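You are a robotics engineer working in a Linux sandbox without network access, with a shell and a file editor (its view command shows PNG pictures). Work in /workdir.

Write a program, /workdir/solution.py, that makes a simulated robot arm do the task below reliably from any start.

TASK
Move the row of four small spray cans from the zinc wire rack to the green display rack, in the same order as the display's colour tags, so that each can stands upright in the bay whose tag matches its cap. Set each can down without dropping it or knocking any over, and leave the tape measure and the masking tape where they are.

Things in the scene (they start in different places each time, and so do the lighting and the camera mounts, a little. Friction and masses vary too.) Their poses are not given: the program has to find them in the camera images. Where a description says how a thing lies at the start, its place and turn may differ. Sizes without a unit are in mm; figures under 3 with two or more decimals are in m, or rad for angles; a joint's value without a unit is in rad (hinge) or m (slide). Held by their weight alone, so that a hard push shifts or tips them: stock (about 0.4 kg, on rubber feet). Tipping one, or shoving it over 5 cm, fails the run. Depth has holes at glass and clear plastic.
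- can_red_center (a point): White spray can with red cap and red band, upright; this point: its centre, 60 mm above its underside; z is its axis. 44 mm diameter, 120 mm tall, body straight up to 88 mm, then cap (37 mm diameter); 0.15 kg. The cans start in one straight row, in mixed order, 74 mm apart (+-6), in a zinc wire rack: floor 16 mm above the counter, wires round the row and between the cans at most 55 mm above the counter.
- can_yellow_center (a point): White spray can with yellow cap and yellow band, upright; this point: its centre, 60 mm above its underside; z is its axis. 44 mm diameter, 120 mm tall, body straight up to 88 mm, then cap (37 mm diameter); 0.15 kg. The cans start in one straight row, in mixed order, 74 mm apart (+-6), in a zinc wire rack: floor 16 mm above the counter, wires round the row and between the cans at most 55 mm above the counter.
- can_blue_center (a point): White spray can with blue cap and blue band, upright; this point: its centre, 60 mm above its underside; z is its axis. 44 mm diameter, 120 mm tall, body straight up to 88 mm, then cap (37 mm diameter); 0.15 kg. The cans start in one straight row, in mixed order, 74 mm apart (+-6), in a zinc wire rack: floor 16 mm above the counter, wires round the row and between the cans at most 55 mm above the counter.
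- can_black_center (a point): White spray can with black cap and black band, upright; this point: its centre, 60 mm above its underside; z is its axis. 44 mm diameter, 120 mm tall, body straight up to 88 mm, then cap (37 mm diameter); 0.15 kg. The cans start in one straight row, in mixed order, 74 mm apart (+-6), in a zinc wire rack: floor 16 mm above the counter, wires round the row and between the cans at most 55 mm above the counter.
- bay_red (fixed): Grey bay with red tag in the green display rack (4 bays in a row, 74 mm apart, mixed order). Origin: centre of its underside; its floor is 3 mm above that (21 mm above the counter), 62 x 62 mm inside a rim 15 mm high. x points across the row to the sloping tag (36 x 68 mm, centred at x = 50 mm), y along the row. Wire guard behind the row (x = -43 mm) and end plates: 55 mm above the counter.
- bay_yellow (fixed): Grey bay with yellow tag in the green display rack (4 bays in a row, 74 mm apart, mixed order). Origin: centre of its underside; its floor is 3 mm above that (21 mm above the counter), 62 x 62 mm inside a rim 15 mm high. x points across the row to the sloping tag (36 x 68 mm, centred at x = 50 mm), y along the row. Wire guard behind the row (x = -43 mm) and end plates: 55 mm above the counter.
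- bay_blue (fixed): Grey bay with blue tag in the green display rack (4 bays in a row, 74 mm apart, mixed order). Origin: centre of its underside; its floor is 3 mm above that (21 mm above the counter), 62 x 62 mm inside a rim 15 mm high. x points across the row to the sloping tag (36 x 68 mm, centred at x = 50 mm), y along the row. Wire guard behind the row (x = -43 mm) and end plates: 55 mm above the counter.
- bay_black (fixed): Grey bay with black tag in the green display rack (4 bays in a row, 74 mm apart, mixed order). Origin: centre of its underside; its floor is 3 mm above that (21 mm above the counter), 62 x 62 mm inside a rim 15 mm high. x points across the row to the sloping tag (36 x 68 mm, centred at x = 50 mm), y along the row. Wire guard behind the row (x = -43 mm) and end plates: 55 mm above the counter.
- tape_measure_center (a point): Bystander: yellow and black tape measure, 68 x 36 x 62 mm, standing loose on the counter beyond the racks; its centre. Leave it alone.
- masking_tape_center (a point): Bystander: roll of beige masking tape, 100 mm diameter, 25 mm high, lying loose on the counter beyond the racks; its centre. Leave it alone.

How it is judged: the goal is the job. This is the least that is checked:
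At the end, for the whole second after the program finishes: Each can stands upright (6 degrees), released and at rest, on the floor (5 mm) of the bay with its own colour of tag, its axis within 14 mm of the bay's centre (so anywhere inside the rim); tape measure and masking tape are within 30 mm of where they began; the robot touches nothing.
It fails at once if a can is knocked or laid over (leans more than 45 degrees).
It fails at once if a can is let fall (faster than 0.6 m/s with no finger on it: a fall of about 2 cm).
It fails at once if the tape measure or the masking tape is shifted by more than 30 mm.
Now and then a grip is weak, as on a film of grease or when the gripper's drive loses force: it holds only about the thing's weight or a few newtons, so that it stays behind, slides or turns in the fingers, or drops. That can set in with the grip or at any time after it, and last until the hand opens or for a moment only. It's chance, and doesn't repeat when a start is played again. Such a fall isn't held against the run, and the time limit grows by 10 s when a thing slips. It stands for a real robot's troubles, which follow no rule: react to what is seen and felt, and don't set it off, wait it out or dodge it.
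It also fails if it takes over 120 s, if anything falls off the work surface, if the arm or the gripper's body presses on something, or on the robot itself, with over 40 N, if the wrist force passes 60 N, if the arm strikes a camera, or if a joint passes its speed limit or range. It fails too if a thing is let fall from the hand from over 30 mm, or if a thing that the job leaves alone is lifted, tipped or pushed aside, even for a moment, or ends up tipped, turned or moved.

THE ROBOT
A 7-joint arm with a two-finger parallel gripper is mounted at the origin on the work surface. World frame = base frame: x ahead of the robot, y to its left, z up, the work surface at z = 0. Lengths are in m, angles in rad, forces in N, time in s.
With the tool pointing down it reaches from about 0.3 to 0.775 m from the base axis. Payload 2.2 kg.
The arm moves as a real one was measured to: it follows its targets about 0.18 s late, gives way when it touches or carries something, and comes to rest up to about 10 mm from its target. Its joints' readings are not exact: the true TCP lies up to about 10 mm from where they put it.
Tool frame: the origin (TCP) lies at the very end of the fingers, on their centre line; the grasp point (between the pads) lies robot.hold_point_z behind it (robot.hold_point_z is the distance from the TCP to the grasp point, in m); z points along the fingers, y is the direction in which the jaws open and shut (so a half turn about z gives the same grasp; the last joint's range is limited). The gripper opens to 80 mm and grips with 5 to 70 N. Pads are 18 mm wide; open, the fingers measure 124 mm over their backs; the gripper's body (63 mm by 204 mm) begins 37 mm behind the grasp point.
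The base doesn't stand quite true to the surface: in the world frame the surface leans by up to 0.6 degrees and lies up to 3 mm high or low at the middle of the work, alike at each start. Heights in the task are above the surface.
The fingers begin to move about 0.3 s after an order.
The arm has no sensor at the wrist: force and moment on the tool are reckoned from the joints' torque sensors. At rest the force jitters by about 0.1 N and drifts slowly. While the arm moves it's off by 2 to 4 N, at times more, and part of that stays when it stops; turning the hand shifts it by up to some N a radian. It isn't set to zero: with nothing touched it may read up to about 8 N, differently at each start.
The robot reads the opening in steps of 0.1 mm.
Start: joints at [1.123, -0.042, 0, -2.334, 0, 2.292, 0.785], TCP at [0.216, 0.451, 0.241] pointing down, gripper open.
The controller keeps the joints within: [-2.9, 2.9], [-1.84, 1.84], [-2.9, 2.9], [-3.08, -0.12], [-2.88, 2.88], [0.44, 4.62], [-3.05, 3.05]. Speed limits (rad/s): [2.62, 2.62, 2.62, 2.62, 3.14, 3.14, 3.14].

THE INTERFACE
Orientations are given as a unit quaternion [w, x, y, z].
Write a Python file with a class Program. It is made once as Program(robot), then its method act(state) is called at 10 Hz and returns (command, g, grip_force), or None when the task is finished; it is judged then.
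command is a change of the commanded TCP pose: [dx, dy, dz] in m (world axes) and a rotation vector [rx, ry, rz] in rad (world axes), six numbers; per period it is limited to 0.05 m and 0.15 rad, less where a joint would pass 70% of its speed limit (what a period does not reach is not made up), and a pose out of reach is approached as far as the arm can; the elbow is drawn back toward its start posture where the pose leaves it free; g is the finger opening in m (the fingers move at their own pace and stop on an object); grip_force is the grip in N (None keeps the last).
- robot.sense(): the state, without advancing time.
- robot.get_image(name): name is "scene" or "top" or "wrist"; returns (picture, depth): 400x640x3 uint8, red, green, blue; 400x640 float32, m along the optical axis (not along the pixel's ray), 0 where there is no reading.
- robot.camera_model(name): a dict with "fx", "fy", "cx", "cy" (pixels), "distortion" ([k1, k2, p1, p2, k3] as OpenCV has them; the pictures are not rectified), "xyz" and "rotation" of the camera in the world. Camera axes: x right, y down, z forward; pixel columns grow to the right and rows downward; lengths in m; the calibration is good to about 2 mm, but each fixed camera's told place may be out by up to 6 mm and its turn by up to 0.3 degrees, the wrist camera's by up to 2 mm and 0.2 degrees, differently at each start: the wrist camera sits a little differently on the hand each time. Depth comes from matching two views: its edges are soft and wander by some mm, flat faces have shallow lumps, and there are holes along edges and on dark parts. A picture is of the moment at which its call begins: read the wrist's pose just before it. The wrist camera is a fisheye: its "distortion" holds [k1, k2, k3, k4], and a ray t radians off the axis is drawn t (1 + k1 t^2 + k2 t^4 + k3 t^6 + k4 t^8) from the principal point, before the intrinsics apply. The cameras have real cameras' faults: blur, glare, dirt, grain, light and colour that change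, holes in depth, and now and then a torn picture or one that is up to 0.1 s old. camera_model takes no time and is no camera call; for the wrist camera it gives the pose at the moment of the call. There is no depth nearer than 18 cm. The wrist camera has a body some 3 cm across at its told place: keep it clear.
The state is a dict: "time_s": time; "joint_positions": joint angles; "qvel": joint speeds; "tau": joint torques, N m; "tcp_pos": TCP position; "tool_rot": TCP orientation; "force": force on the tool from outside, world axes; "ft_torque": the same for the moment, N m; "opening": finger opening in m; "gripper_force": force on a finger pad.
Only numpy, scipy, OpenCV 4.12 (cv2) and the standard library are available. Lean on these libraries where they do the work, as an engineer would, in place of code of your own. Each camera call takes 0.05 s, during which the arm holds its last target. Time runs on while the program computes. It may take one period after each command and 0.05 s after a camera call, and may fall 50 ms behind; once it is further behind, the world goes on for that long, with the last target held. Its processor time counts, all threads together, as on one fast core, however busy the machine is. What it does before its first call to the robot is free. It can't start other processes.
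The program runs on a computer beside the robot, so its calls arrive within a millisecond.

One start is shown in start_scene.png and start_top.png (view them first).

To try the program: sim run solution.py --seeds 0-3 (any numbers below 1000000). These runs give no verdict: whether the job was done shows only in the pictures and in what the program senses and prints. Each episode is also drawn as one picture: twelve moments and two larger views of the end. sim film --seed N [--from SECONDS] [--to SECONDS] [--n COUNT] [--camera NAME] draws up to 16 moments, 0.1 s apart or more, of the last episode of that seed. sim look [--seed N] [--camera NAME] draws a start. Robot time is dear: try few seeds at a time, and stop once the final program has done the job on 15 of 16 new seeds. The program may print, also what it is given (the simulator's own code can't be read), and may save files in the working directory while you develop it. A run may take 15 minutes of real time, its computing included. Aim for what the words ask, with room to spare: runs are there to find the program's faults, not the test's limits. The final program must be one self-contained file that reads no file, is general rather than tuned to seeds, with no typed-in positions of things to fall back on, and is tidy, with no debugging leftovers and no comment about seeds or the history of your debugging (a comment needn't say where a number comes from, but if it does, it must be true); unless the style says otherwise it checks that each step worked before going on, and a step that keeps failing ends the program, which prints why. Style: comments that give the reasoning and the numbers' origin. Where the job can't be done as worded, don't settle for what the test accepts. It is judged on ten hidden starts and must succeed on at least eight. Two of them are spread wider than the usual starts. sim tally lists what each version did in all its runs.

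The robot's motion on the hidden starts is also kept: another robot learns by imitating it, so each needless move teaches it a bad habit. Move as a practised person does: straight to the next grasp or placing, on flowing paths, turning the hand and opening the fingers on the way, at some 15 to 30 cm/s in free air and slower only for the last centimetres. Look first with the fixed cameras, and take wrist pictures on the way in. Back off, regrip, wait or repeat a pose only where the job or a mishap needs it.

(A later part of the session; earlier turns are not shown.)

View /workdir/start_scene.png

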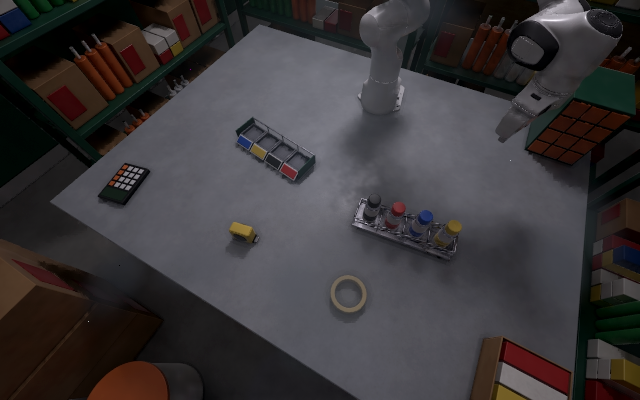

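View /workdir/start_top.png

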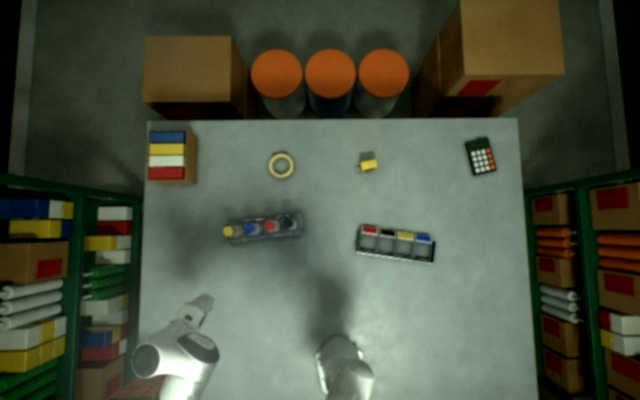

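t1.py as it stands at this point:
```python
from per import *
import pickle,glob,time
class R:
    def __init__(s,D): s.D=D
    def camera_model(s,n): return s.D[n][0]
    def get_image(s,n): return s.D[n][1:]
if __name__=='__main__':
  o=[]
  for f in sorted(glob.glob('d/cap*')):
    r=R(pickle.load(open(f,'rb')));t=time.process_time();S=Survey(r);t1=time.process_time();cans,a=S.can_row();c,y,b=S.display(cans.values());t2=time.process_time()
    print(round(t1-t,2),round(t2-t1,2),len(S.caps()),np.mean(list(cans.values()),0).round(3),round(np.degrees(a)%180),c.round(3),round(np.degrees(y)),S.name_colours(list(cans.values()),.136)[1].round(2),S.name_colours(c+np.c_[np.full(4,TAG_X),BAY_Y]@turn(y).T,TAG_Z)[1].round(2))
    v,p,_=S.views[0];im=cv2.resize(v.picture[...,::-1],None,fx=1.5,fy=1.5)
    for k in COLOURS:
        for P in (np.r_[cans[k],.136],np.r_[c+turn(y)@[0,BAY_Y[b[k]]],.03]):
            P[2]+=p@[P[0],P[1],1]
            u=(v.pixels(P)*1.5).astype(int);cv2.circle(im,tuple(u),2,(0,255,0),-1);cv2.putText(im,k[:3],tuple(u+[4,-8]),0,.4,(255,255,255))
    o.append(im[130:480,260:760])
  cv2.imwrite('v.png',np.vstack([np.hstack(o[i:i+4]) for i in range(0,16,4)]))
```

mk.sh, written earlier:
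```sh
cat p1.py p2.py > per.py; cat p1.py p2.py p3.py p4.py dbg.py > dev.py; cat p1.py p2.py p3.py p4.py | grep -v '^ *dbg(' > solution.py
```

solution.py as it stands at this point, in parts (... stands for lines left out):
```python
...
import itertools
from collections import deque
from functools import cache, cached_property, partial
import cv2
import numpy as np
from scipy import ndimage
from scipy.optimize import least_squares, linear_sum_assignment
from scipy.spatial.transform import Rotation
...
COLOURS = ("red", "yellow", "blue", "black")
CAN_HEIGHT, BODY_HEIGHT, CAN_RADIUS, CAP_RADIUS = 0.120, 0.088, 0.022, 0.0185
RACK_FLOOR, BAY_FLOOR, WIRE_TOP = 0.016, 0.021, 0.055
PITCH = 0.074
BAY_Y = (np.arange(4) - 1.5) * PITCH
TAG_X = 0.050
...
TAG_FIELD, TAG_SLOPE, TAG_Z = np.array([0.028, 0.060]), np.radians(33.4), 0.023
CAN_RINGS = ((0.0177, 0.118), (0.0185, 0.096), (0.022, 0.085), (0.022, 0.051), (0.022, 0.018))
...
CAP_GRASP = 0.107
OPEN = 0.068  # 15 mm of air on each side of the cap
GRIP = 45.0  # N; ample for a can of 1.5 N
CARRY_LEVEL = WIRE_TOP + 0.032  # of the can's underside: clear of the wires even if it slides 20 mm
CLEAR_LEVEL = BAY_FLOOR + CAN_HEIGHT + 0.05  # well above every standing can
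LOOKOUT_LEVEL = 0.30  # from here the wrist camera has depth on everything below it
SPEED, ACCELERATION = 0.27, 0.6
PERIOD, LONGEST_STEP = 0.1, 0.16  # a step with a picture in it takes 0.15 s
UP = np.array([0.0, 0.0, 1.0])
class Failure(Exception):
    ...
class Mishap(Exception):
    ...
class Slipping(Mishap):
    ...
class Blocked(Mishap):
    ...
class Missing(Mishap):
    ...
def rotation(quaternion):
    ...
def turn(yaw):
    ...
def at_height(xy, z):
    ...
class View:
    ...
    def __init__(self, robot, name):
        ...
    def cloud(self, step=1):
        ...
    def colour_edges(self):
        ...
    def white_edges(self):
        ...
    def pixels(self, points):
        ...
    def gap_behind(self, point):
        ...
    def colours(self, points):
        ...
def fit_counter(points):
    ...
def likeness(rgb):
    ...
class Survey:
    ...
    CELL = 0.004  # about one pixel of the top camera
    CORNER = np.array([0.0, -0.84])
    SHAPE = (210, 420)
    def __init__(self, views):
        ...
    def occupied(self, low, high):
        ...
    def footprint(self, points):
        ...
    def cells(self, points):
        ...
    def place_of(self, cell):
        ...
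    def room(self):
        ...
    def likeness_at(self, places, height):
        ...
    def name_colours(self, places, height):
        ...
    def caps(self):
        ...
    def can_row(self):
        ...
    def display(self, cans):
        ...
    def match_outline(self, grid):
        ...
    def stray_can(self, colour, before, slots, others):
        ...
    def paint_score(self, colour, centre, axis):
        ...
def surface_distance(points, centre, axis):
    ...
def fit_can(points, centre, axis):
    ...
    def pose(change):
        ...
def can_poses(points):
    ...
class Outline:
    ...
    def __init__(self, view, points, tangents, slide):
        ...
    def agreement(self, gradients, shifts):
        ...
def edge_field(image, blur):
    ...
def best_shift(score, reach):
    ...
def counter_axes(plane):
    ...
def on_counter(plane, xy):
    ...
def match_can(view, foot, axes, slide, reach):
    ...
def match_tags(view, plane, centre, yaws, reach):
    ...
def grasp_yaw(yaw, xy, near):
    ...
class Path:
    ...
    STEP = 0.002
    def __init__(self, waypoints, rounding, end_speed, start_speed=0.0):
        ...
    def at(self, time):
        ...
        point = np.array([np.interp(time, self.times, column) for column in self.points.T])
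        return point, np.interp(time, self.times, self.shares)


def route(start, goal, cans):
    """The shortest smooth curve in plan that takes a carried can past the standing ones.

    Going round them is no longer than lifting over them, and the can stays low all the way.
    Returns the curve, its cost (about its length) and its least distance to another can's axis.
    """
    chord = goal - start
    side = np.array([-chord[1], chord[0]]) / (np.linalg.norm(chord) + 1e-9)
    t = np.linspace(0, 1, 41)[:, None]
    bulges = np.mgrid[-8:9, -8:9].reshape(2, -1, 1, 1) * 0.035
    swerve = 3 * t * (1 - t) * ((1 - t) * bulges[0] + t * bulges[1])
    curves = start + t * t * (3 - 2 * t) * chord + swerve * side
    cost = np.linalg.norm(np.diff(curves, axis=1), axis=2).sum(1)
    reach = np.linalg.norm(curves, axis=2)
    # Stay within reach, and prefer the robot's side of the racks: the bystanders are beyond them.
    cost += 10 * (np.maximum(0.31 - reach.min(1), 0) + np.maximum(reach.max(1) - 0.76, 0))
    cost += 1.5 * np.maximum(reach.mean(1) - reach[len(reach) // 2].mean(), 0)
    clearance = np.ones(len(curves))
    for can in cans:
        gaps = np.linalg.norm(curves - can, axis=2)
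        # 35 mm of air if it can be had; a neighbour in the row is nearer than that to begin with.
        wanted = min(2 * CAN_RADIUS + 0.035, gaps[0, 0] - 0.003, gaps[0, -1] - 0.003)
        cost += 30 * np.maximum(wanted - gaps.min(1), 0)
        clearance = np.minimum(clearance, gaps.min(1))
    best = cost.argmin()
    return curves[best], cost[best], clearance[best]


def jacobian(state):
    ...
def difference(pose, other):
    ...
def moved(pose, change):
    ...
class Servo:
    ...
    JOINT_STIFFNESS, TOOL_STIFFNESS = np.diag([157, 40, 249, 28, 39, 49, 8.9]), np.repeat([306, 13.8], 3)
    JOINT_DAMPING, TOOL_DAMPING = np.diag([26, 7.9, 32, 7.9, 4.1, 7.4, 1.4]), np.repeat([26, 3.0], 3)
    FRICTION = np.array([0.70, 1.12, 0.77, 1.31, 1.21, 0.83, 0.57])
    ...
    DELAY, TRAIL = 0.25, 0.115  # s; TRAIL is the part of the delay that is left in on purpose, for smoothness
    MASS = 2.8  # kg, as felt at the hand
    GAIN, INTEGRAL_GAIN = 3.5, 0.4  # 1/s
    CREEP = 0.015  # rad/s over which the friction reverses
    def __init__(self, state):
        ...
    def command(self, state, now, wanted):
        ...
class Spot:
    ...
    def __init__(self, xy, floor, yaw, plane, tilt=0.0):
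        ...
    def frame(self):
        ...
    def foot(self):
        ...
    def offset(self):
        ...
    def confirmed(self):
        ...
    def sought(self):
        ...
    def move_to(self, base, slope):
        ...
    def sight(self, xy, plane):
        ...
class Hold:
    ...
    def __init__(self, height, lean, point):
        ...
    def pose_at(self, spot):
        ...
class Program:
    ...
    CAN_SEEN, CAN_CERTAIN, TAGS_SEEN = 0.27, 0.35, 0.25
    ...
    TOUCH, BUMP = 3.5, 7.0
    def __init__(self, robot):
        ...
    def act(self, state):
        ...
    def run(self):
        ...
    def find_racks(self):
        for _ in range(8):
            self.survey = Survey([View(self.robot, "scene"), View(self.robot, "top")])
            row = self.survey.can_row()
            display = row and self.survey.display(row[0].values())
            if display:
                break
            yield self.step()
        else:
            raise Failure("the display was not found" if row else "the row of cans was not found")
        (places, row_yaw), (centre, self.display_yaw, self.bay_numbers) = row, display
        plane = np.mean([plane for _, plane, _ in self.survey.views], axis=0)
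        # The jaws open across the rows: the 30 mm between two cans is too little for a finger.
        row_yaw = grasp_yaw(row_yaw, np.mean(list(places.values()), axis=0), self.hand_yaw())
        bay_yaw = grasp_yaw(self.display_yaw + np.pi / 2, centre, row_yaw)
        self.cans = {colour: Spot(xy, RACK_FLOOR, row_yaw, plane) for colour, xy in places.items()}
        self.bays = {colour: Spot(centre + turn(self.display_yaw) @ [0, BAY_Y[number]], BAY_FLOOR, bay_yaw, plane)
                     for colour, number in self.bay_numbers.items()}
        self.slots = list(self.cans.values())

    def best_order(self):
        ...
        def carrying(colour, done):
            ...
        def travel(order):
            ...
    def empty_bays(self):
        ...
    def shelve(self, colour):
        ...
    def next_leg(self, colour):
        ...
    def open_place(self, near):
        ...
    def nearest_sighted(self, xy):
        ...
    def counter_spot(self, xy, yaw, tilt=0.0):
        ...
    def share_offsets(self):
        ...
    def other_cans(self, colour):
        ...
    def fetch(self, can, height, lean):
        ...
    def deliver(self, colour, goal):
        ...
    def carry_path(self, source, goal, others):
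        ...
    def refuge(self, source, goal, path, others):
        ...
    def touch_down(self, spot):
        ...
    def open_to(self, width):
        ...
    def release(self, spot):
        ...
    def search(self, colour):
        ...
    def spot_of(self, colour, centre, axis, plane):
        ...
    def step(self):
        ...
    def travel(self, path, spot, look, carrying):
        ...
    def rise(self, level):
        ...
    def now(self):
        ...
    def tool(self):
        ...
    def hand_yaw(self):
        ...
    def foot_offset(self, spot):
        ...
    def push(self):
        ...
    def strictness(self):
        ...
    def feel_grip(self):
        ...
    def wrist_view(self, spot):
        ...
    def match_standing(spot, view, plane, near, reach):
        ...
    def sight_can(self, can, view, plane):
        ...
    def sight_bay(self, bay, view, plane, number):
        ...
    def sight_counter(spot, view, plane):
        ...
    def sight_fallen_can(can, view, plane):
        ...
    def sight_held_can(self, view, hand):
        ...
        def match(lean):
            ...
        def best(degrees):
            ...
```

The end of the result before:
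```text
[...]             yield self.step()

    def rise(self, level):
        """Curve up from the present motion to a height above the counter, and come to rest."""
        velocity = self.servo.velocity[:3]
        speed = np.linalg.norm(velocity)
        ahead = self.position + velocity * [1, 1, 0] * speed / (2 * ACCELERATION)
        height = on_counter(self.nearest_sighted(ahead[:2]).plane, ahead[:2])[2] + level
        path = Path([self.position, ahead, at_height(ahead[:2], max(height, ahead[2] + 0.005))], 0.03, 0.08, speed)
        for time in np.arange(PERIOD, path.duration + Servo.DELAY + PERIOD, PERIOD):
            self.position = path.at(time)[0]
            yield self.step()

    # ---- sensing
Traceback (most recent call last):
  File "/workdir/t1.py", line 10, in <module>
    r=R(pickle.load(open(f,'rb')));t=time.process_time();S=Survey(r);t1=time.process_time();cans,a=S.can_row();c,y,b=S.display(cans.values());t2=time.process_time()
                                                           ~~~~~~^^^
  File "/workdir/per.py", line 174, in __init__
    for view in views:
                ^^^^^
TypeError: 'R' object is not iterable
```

```bash
cd /workdir; sed -i 's/The rim is 12 mm above a bay.s floor; a touch well below that/The rim is at least 12 mm above a bay'"'"'s floor; a touch well below that/; s/the 30 mm between two cans is too little for a finger/a 22 mm finger has too little room in the 30 mm between cans/' p4.py; sed -i 's/Going round them is no longer than lifting/Going round them is about as short as lifting/' p3.py; sed -i "s/S=Survey(r)/S=Survey([View(r,'scene'),View(r,'top')])/" t1.py; sh mk.sh; OPENBLAS_NUM_THREADS=1 python3 t1.py && sim run solution.py --seeds 200-207 | grep -v drawn
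```

```text
0.09 0.13 4 [ 0.516 -0.175] 94 [0.574 0.161] 7 [0.7  0.51 0.62 0.41] [0.5  0.35 0.46 0.17]
0.03 0.12 4 [0.504 0.221] 107 [ 0.596 -0.179] -4 [0.59 0.37 0.5  0.23] [0.67 0.47 0.58 0.49]
0.04 0.12 4 [0.555 0.153] 94 [ 0.521 -0.236] 8 [0.57 0.42 0.51 0.46] [0.63 0.5  0.55 0.46]
0.04 0.12 4 [0.521 0.214] 100 [ 0.58 -0.19] -10 [0.64 0.41 0.63 0.44] [0.56 0.41 0.54 0.32]
0.03 0.12 4 [0.474 0.232] 96 [ 0.452 -0.185] -3 [0.7  0.54 0.68 0.47] [0.71 0.57 0.61 0.47]
0.03 0.13 4 [ 0.491 -0.282] 71 [0.56 0.31] -2 [0.65 0.53 0.58 0.36] [0.69 0.52 0.59 0.49]
0.03 0.12 4 [0.431 0.227] 78 [ 0.582 -0.273] 5 [0.61 0.35 0.54 0.26] [0.6  0.43 0.55 0.41]
0.03 0.12 4 [ 0.52  -0.189] 90 [0.488 0.287] -10 [0.62 0.43 0.57 0.39] [0.6  0.41 0.56 0.37]
0.03 0.12 4 [ 0.598 -0.242] 83 [0.543 0.283] -9 [0.48 0.35 0.5  0.43] [0.61 0.4  0.55 0.39]
0.03 0.13 4 [0.471 0.132] 82 [ 0.411 -0.306] -8 [0.24 0.33 0.4  0.04] [0.42 0.29 0.4  0.31]
0.03 0.13 4 [ 0.601 -0.183] 105 [0.576 0.246] 9 [0.52 0.35 0.52 0.47] [0.37 0.15 0.37 0.29]
0.03 0.12 4 [0.545 0.227] 102 [ 0.62  -0.258] -8 [0.65 0.41 0.5  0.3 ] [0.66 0.44 0.56 0.42]
0.03 0.12 4 [ 0.575 -0.167] 77 [0.625 0.167] -11 [0.64 0.43 0.57 0.42] [0.53 0.34 0.49 0.41]
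0.03 0.12 4 [ 0.408 -0.307] 90 [0.541 0.223] -8 [0.67 0.44 0.56 0.42] [0.61 0.41 0.52 0.39]
0.03 0.13 4 [ 0.485 -0.226] 98 [0.647 0.149] 5 [0.61 0.44 0.59 0.43] [0.57 0.42 0.59 0.43]
0.03 0.12 4 [0.466 0.189] 72 [ 0.415 -0.211] -3 [0.62 0.47 0.63 0.48] [0.53 0.41 0.53 0.23]
seed 200: ran (29.84 s, 0.24 s of it while the program computed)
  peaks (forces smoothed over 0.04 s; joint_speed as a share of its limit): {'wrist_N': 6.51, 'joint_speed': 0.35}
  printed:
    All four cans stand in their bays.
seed 201: ran (37.79 s, 0.24 s of it while the program computed)
  peaks (forces smoothed over 0.04 s; joint_speed as a share of its limit): {'wrist_N': 6.64, 'joint_speed': 0.47}
  printed:
    The black can: it slipped in the fingers and was set down.
    All four cans stand in their bays.
seed 202: ran (33.26 s, 0.26 s of it while the program computed)
  peaks (forces smoothed over 0.04 s; joint_speed as a share of its limit): {'wrist_N': 5.1, 'joint_speed': 0.34}
  printed:
    All four cans stand in their bays.
seed 203: ran (30.79 s, 0.24 s of it while the program computed)
  peaks (forces smoothed over 0.04 s; joint_speed as a share of its limit): {'wrist_N': 6.44, 'joint_speed': 0.33}
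  printed:
    All four cans stand in their bays.
seed 204: ran (33.1 s, 0.2 s of it while the program computed)
  peaks (forces smoothed over 0.04 s; joint_speed as a share of its limit): {'wrist_N': 5.32, 'joint_speed': 0.28}
  printed:
    All four cans stand in their bays.
seed 205: ran (31.22 s, 0.23 s of it while the program computed)
  peaks (forces smoothed over 0.04 s; joint_speed as a share of its limit): {'wrist_N': 6.26, 'joint_speed': 0.32}
  printed:
    All four cans stand in their bays.
seed 206: ran (34.18 s, 0.23 s of it while the program computed)
  peaks (forces smoothed over 0.04 s; joint_speed as a share of its limit): {'wrist_N': 6.69, 'joint_speed': 0.45}
  printed:
    All four cans stand in their bays.
seed 207: ran (36.58 s, 0.18 s of it while the program computed)
  peaks (forces smoothed over 0.04 s; joint_speed as a share of its limit): {'wrist_N': 5.22, 'joint_speed': 0.4}
  printed:
    All four cans stand in their bays.
8 run
```

```bash
cd /workdir; sim run solution.py --seeds 208-215 | grep -v drawn; sim tally | tail -8; python3 -c "
import cv2,glob,numpy as np
I=[cv2.imread(sorted(glob.glob(f'pics/film_*_{s}.png'))[-1]) for s in range(200,216)]
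I=[np.hstack([i[675:1025,240:370],cv2.resize(i[500:640,970:1150],(450,350),interpolation=2)]) for i in I]
I+=[I[0]*0]*2
cv2.imwrite('v2.png',np.vstack([np.hstack(I[i:i+3]) for i in range(0,18,3)]))"
```

View /workdir/v2.png

```text
seed 208: ran (32.99 s, 0.24 s of it while the program computed)
  peaks (forces smoothed over 0.04 s; joint_speed as a share of its limit): {'wrist_N': 6.29, 'joint_speed': 0.43}
  printed:
    All four cans stand in their bays.
seed 209: ran (39.23 s, 0.23 s of it while the program computed)
  peaks (forces smoothed over 0.04 s; joint_speed as a share of its limit): {'wrist_N': 6.59, 'joint_speed': 0.35}
  printed:
    All four cans stand in their bays.
seed 210: ran (38.33 s, 0.23 s of it while the program computed)
  peaks (forces smoothed over 0.04 s; joint_speed as a share of its limit): {'wrist_N': 6.13, 'joint_speed': 0.35}
  printed:
    The blue can: it slipped in the fingers and was set down.
    The blue can: it slipped in the fingers and was set down.
    All four cans stand in their bays.
seed 211: ran (32.28 s, 0.23 s of it while the program computed)
  peaks (forces smoothed over 0.04 s; joint_speed as a share of its limit): {'wrist_N': 6.83, 'joint_speed': 0.43}
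  printed:
    All four cans stand in their bays.
seed 212: ran (38.55 s, 0.2 s of it while the program computed)
  peaks (forces smoothed over 0.04 s; joint_speed as a share of its limit): {'wrist_N': 5.65, 'joint_speed': 0.39}
  printed:
    All four cans stand in their bays.
seed 213: ran (37.19 s, 0.19 s of it while the program computed)
  peaks (forces smoothed over 0.04 s; joint_speed as a share of its limit): {'wrist_N': 7.19, 'joint_speed': 0.42}
  printed:
    All four cans stand in their bays.
seed 214: ran (28.54 s, 0.19 s of it while the program computed)
  peaks (forces smoothed over 0.04 s; joint_speed as a share of its limit): {'wrist_N': 6.43, 'joint_speed': 0.41}
  printed:
    All four cans stand in their bays.
seed 215: ran (31.17 s, 0.22 s of it while the program computed)
  peaks (forces smoothed over 0.04 s; joint_speed as a share of its limit): {'wrist_N': 5.94, 'joint_speed': 0.38}
  printed:
    All four cans stand in their bays.
8 run
version 4, dev.py: 1 runs, on seeds 0; peak wrist force 4 N, highest fall 0 mm, largest shift of a thing to be left alone 1 mm
version 5, dev.py: 4 runs, on seeds 1-4; peak wrist force 0 N, highest fall 0 mm, largest shift of a thing to be left alone 0 mm
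version 6, dev.py: 4 runs, on seeds 1-4; peak wrist force 5 N, highest fall 0 mm, largest shift of a thing to be left alone 0 mm
version 7, dev.py: 2 runs, on seeds 5-6; peak wrist force 8 N, highest fall 0 mm, largest shift of a thing to be left alone 0 mm
version 8, dev.py: 8 runs, on seeds 7-14; peak wrist force 9 N, highest fall 0 mm, largest shift of a thing to be left alone 0 mm
version 9, inj.py: 1 runs, on seeds 12; peak wrist force 6 N, highest fall 0 mm, largest shift of a thing to be left alone 0 mm
version 10, dev.py: 8 runs, on seeds 100-107; peak wrist force 9 N, highest fall 0 mm, largest shift of a thing to be left alone 0 mm
version 11, solution.py as it stands: 16 runs, on seeds 200-215; peak wrist force 7 N, highest fall 0 mm, largest shift of a thing to be left alone 0 mm
```

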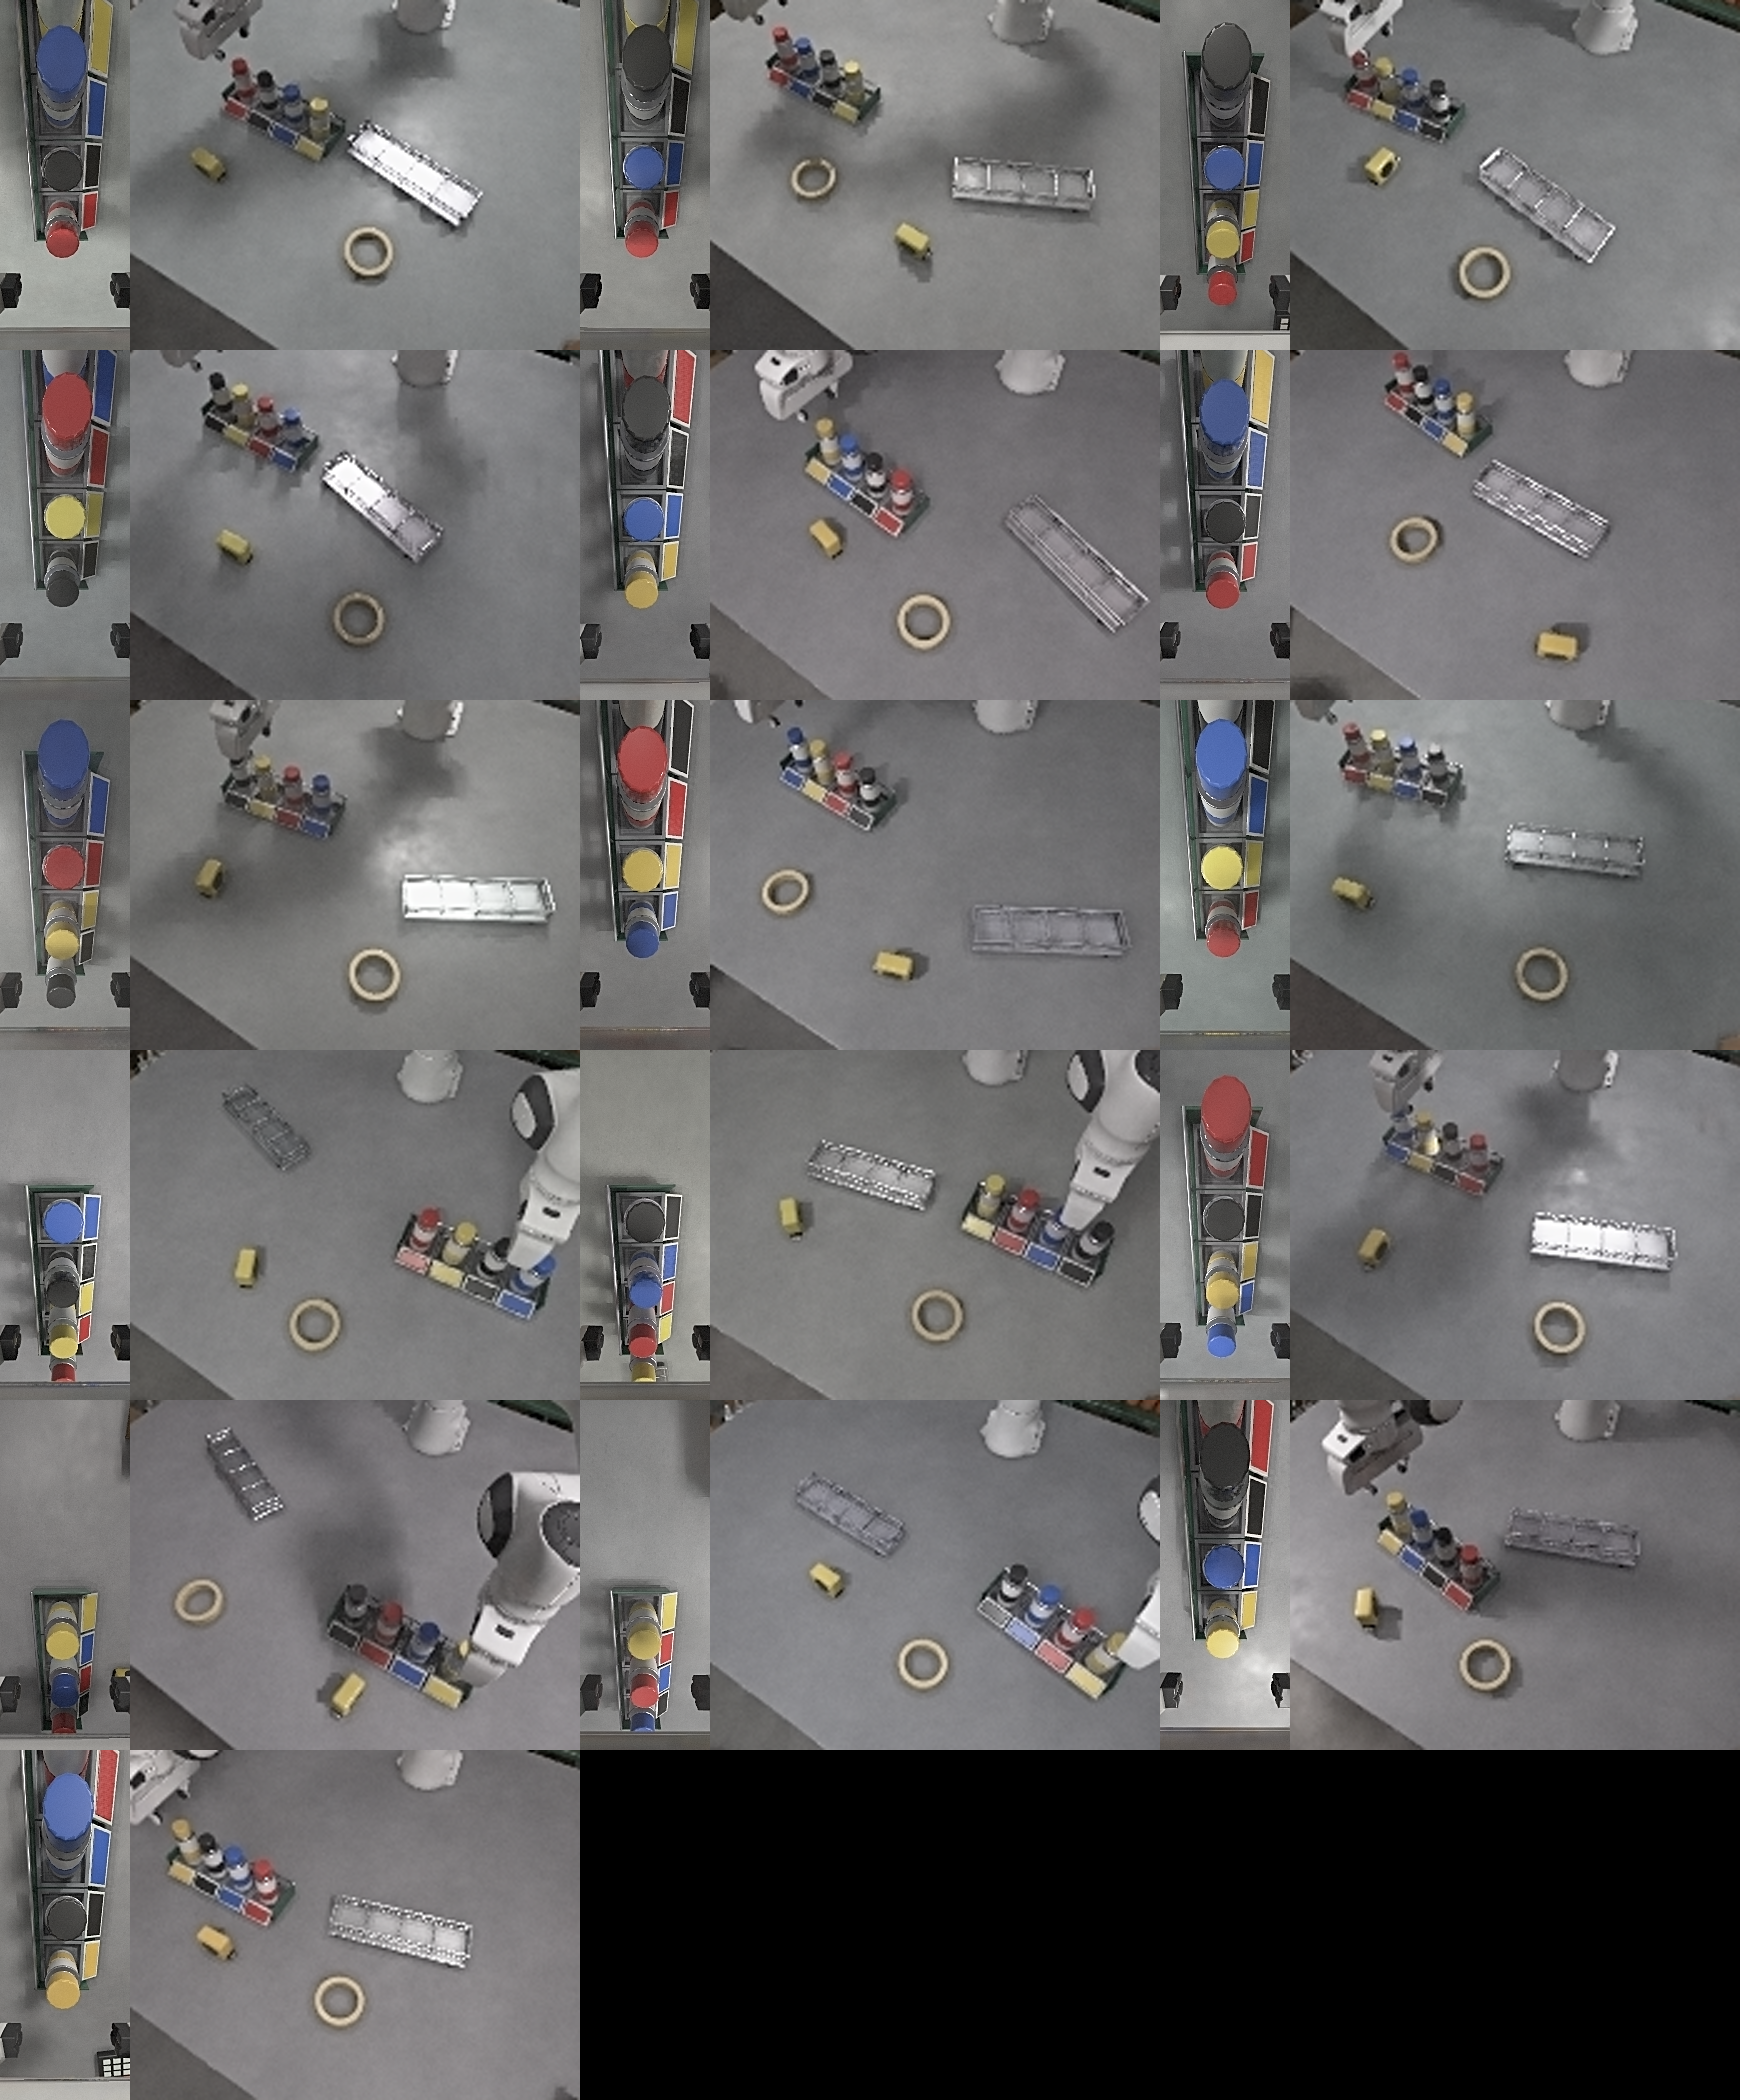

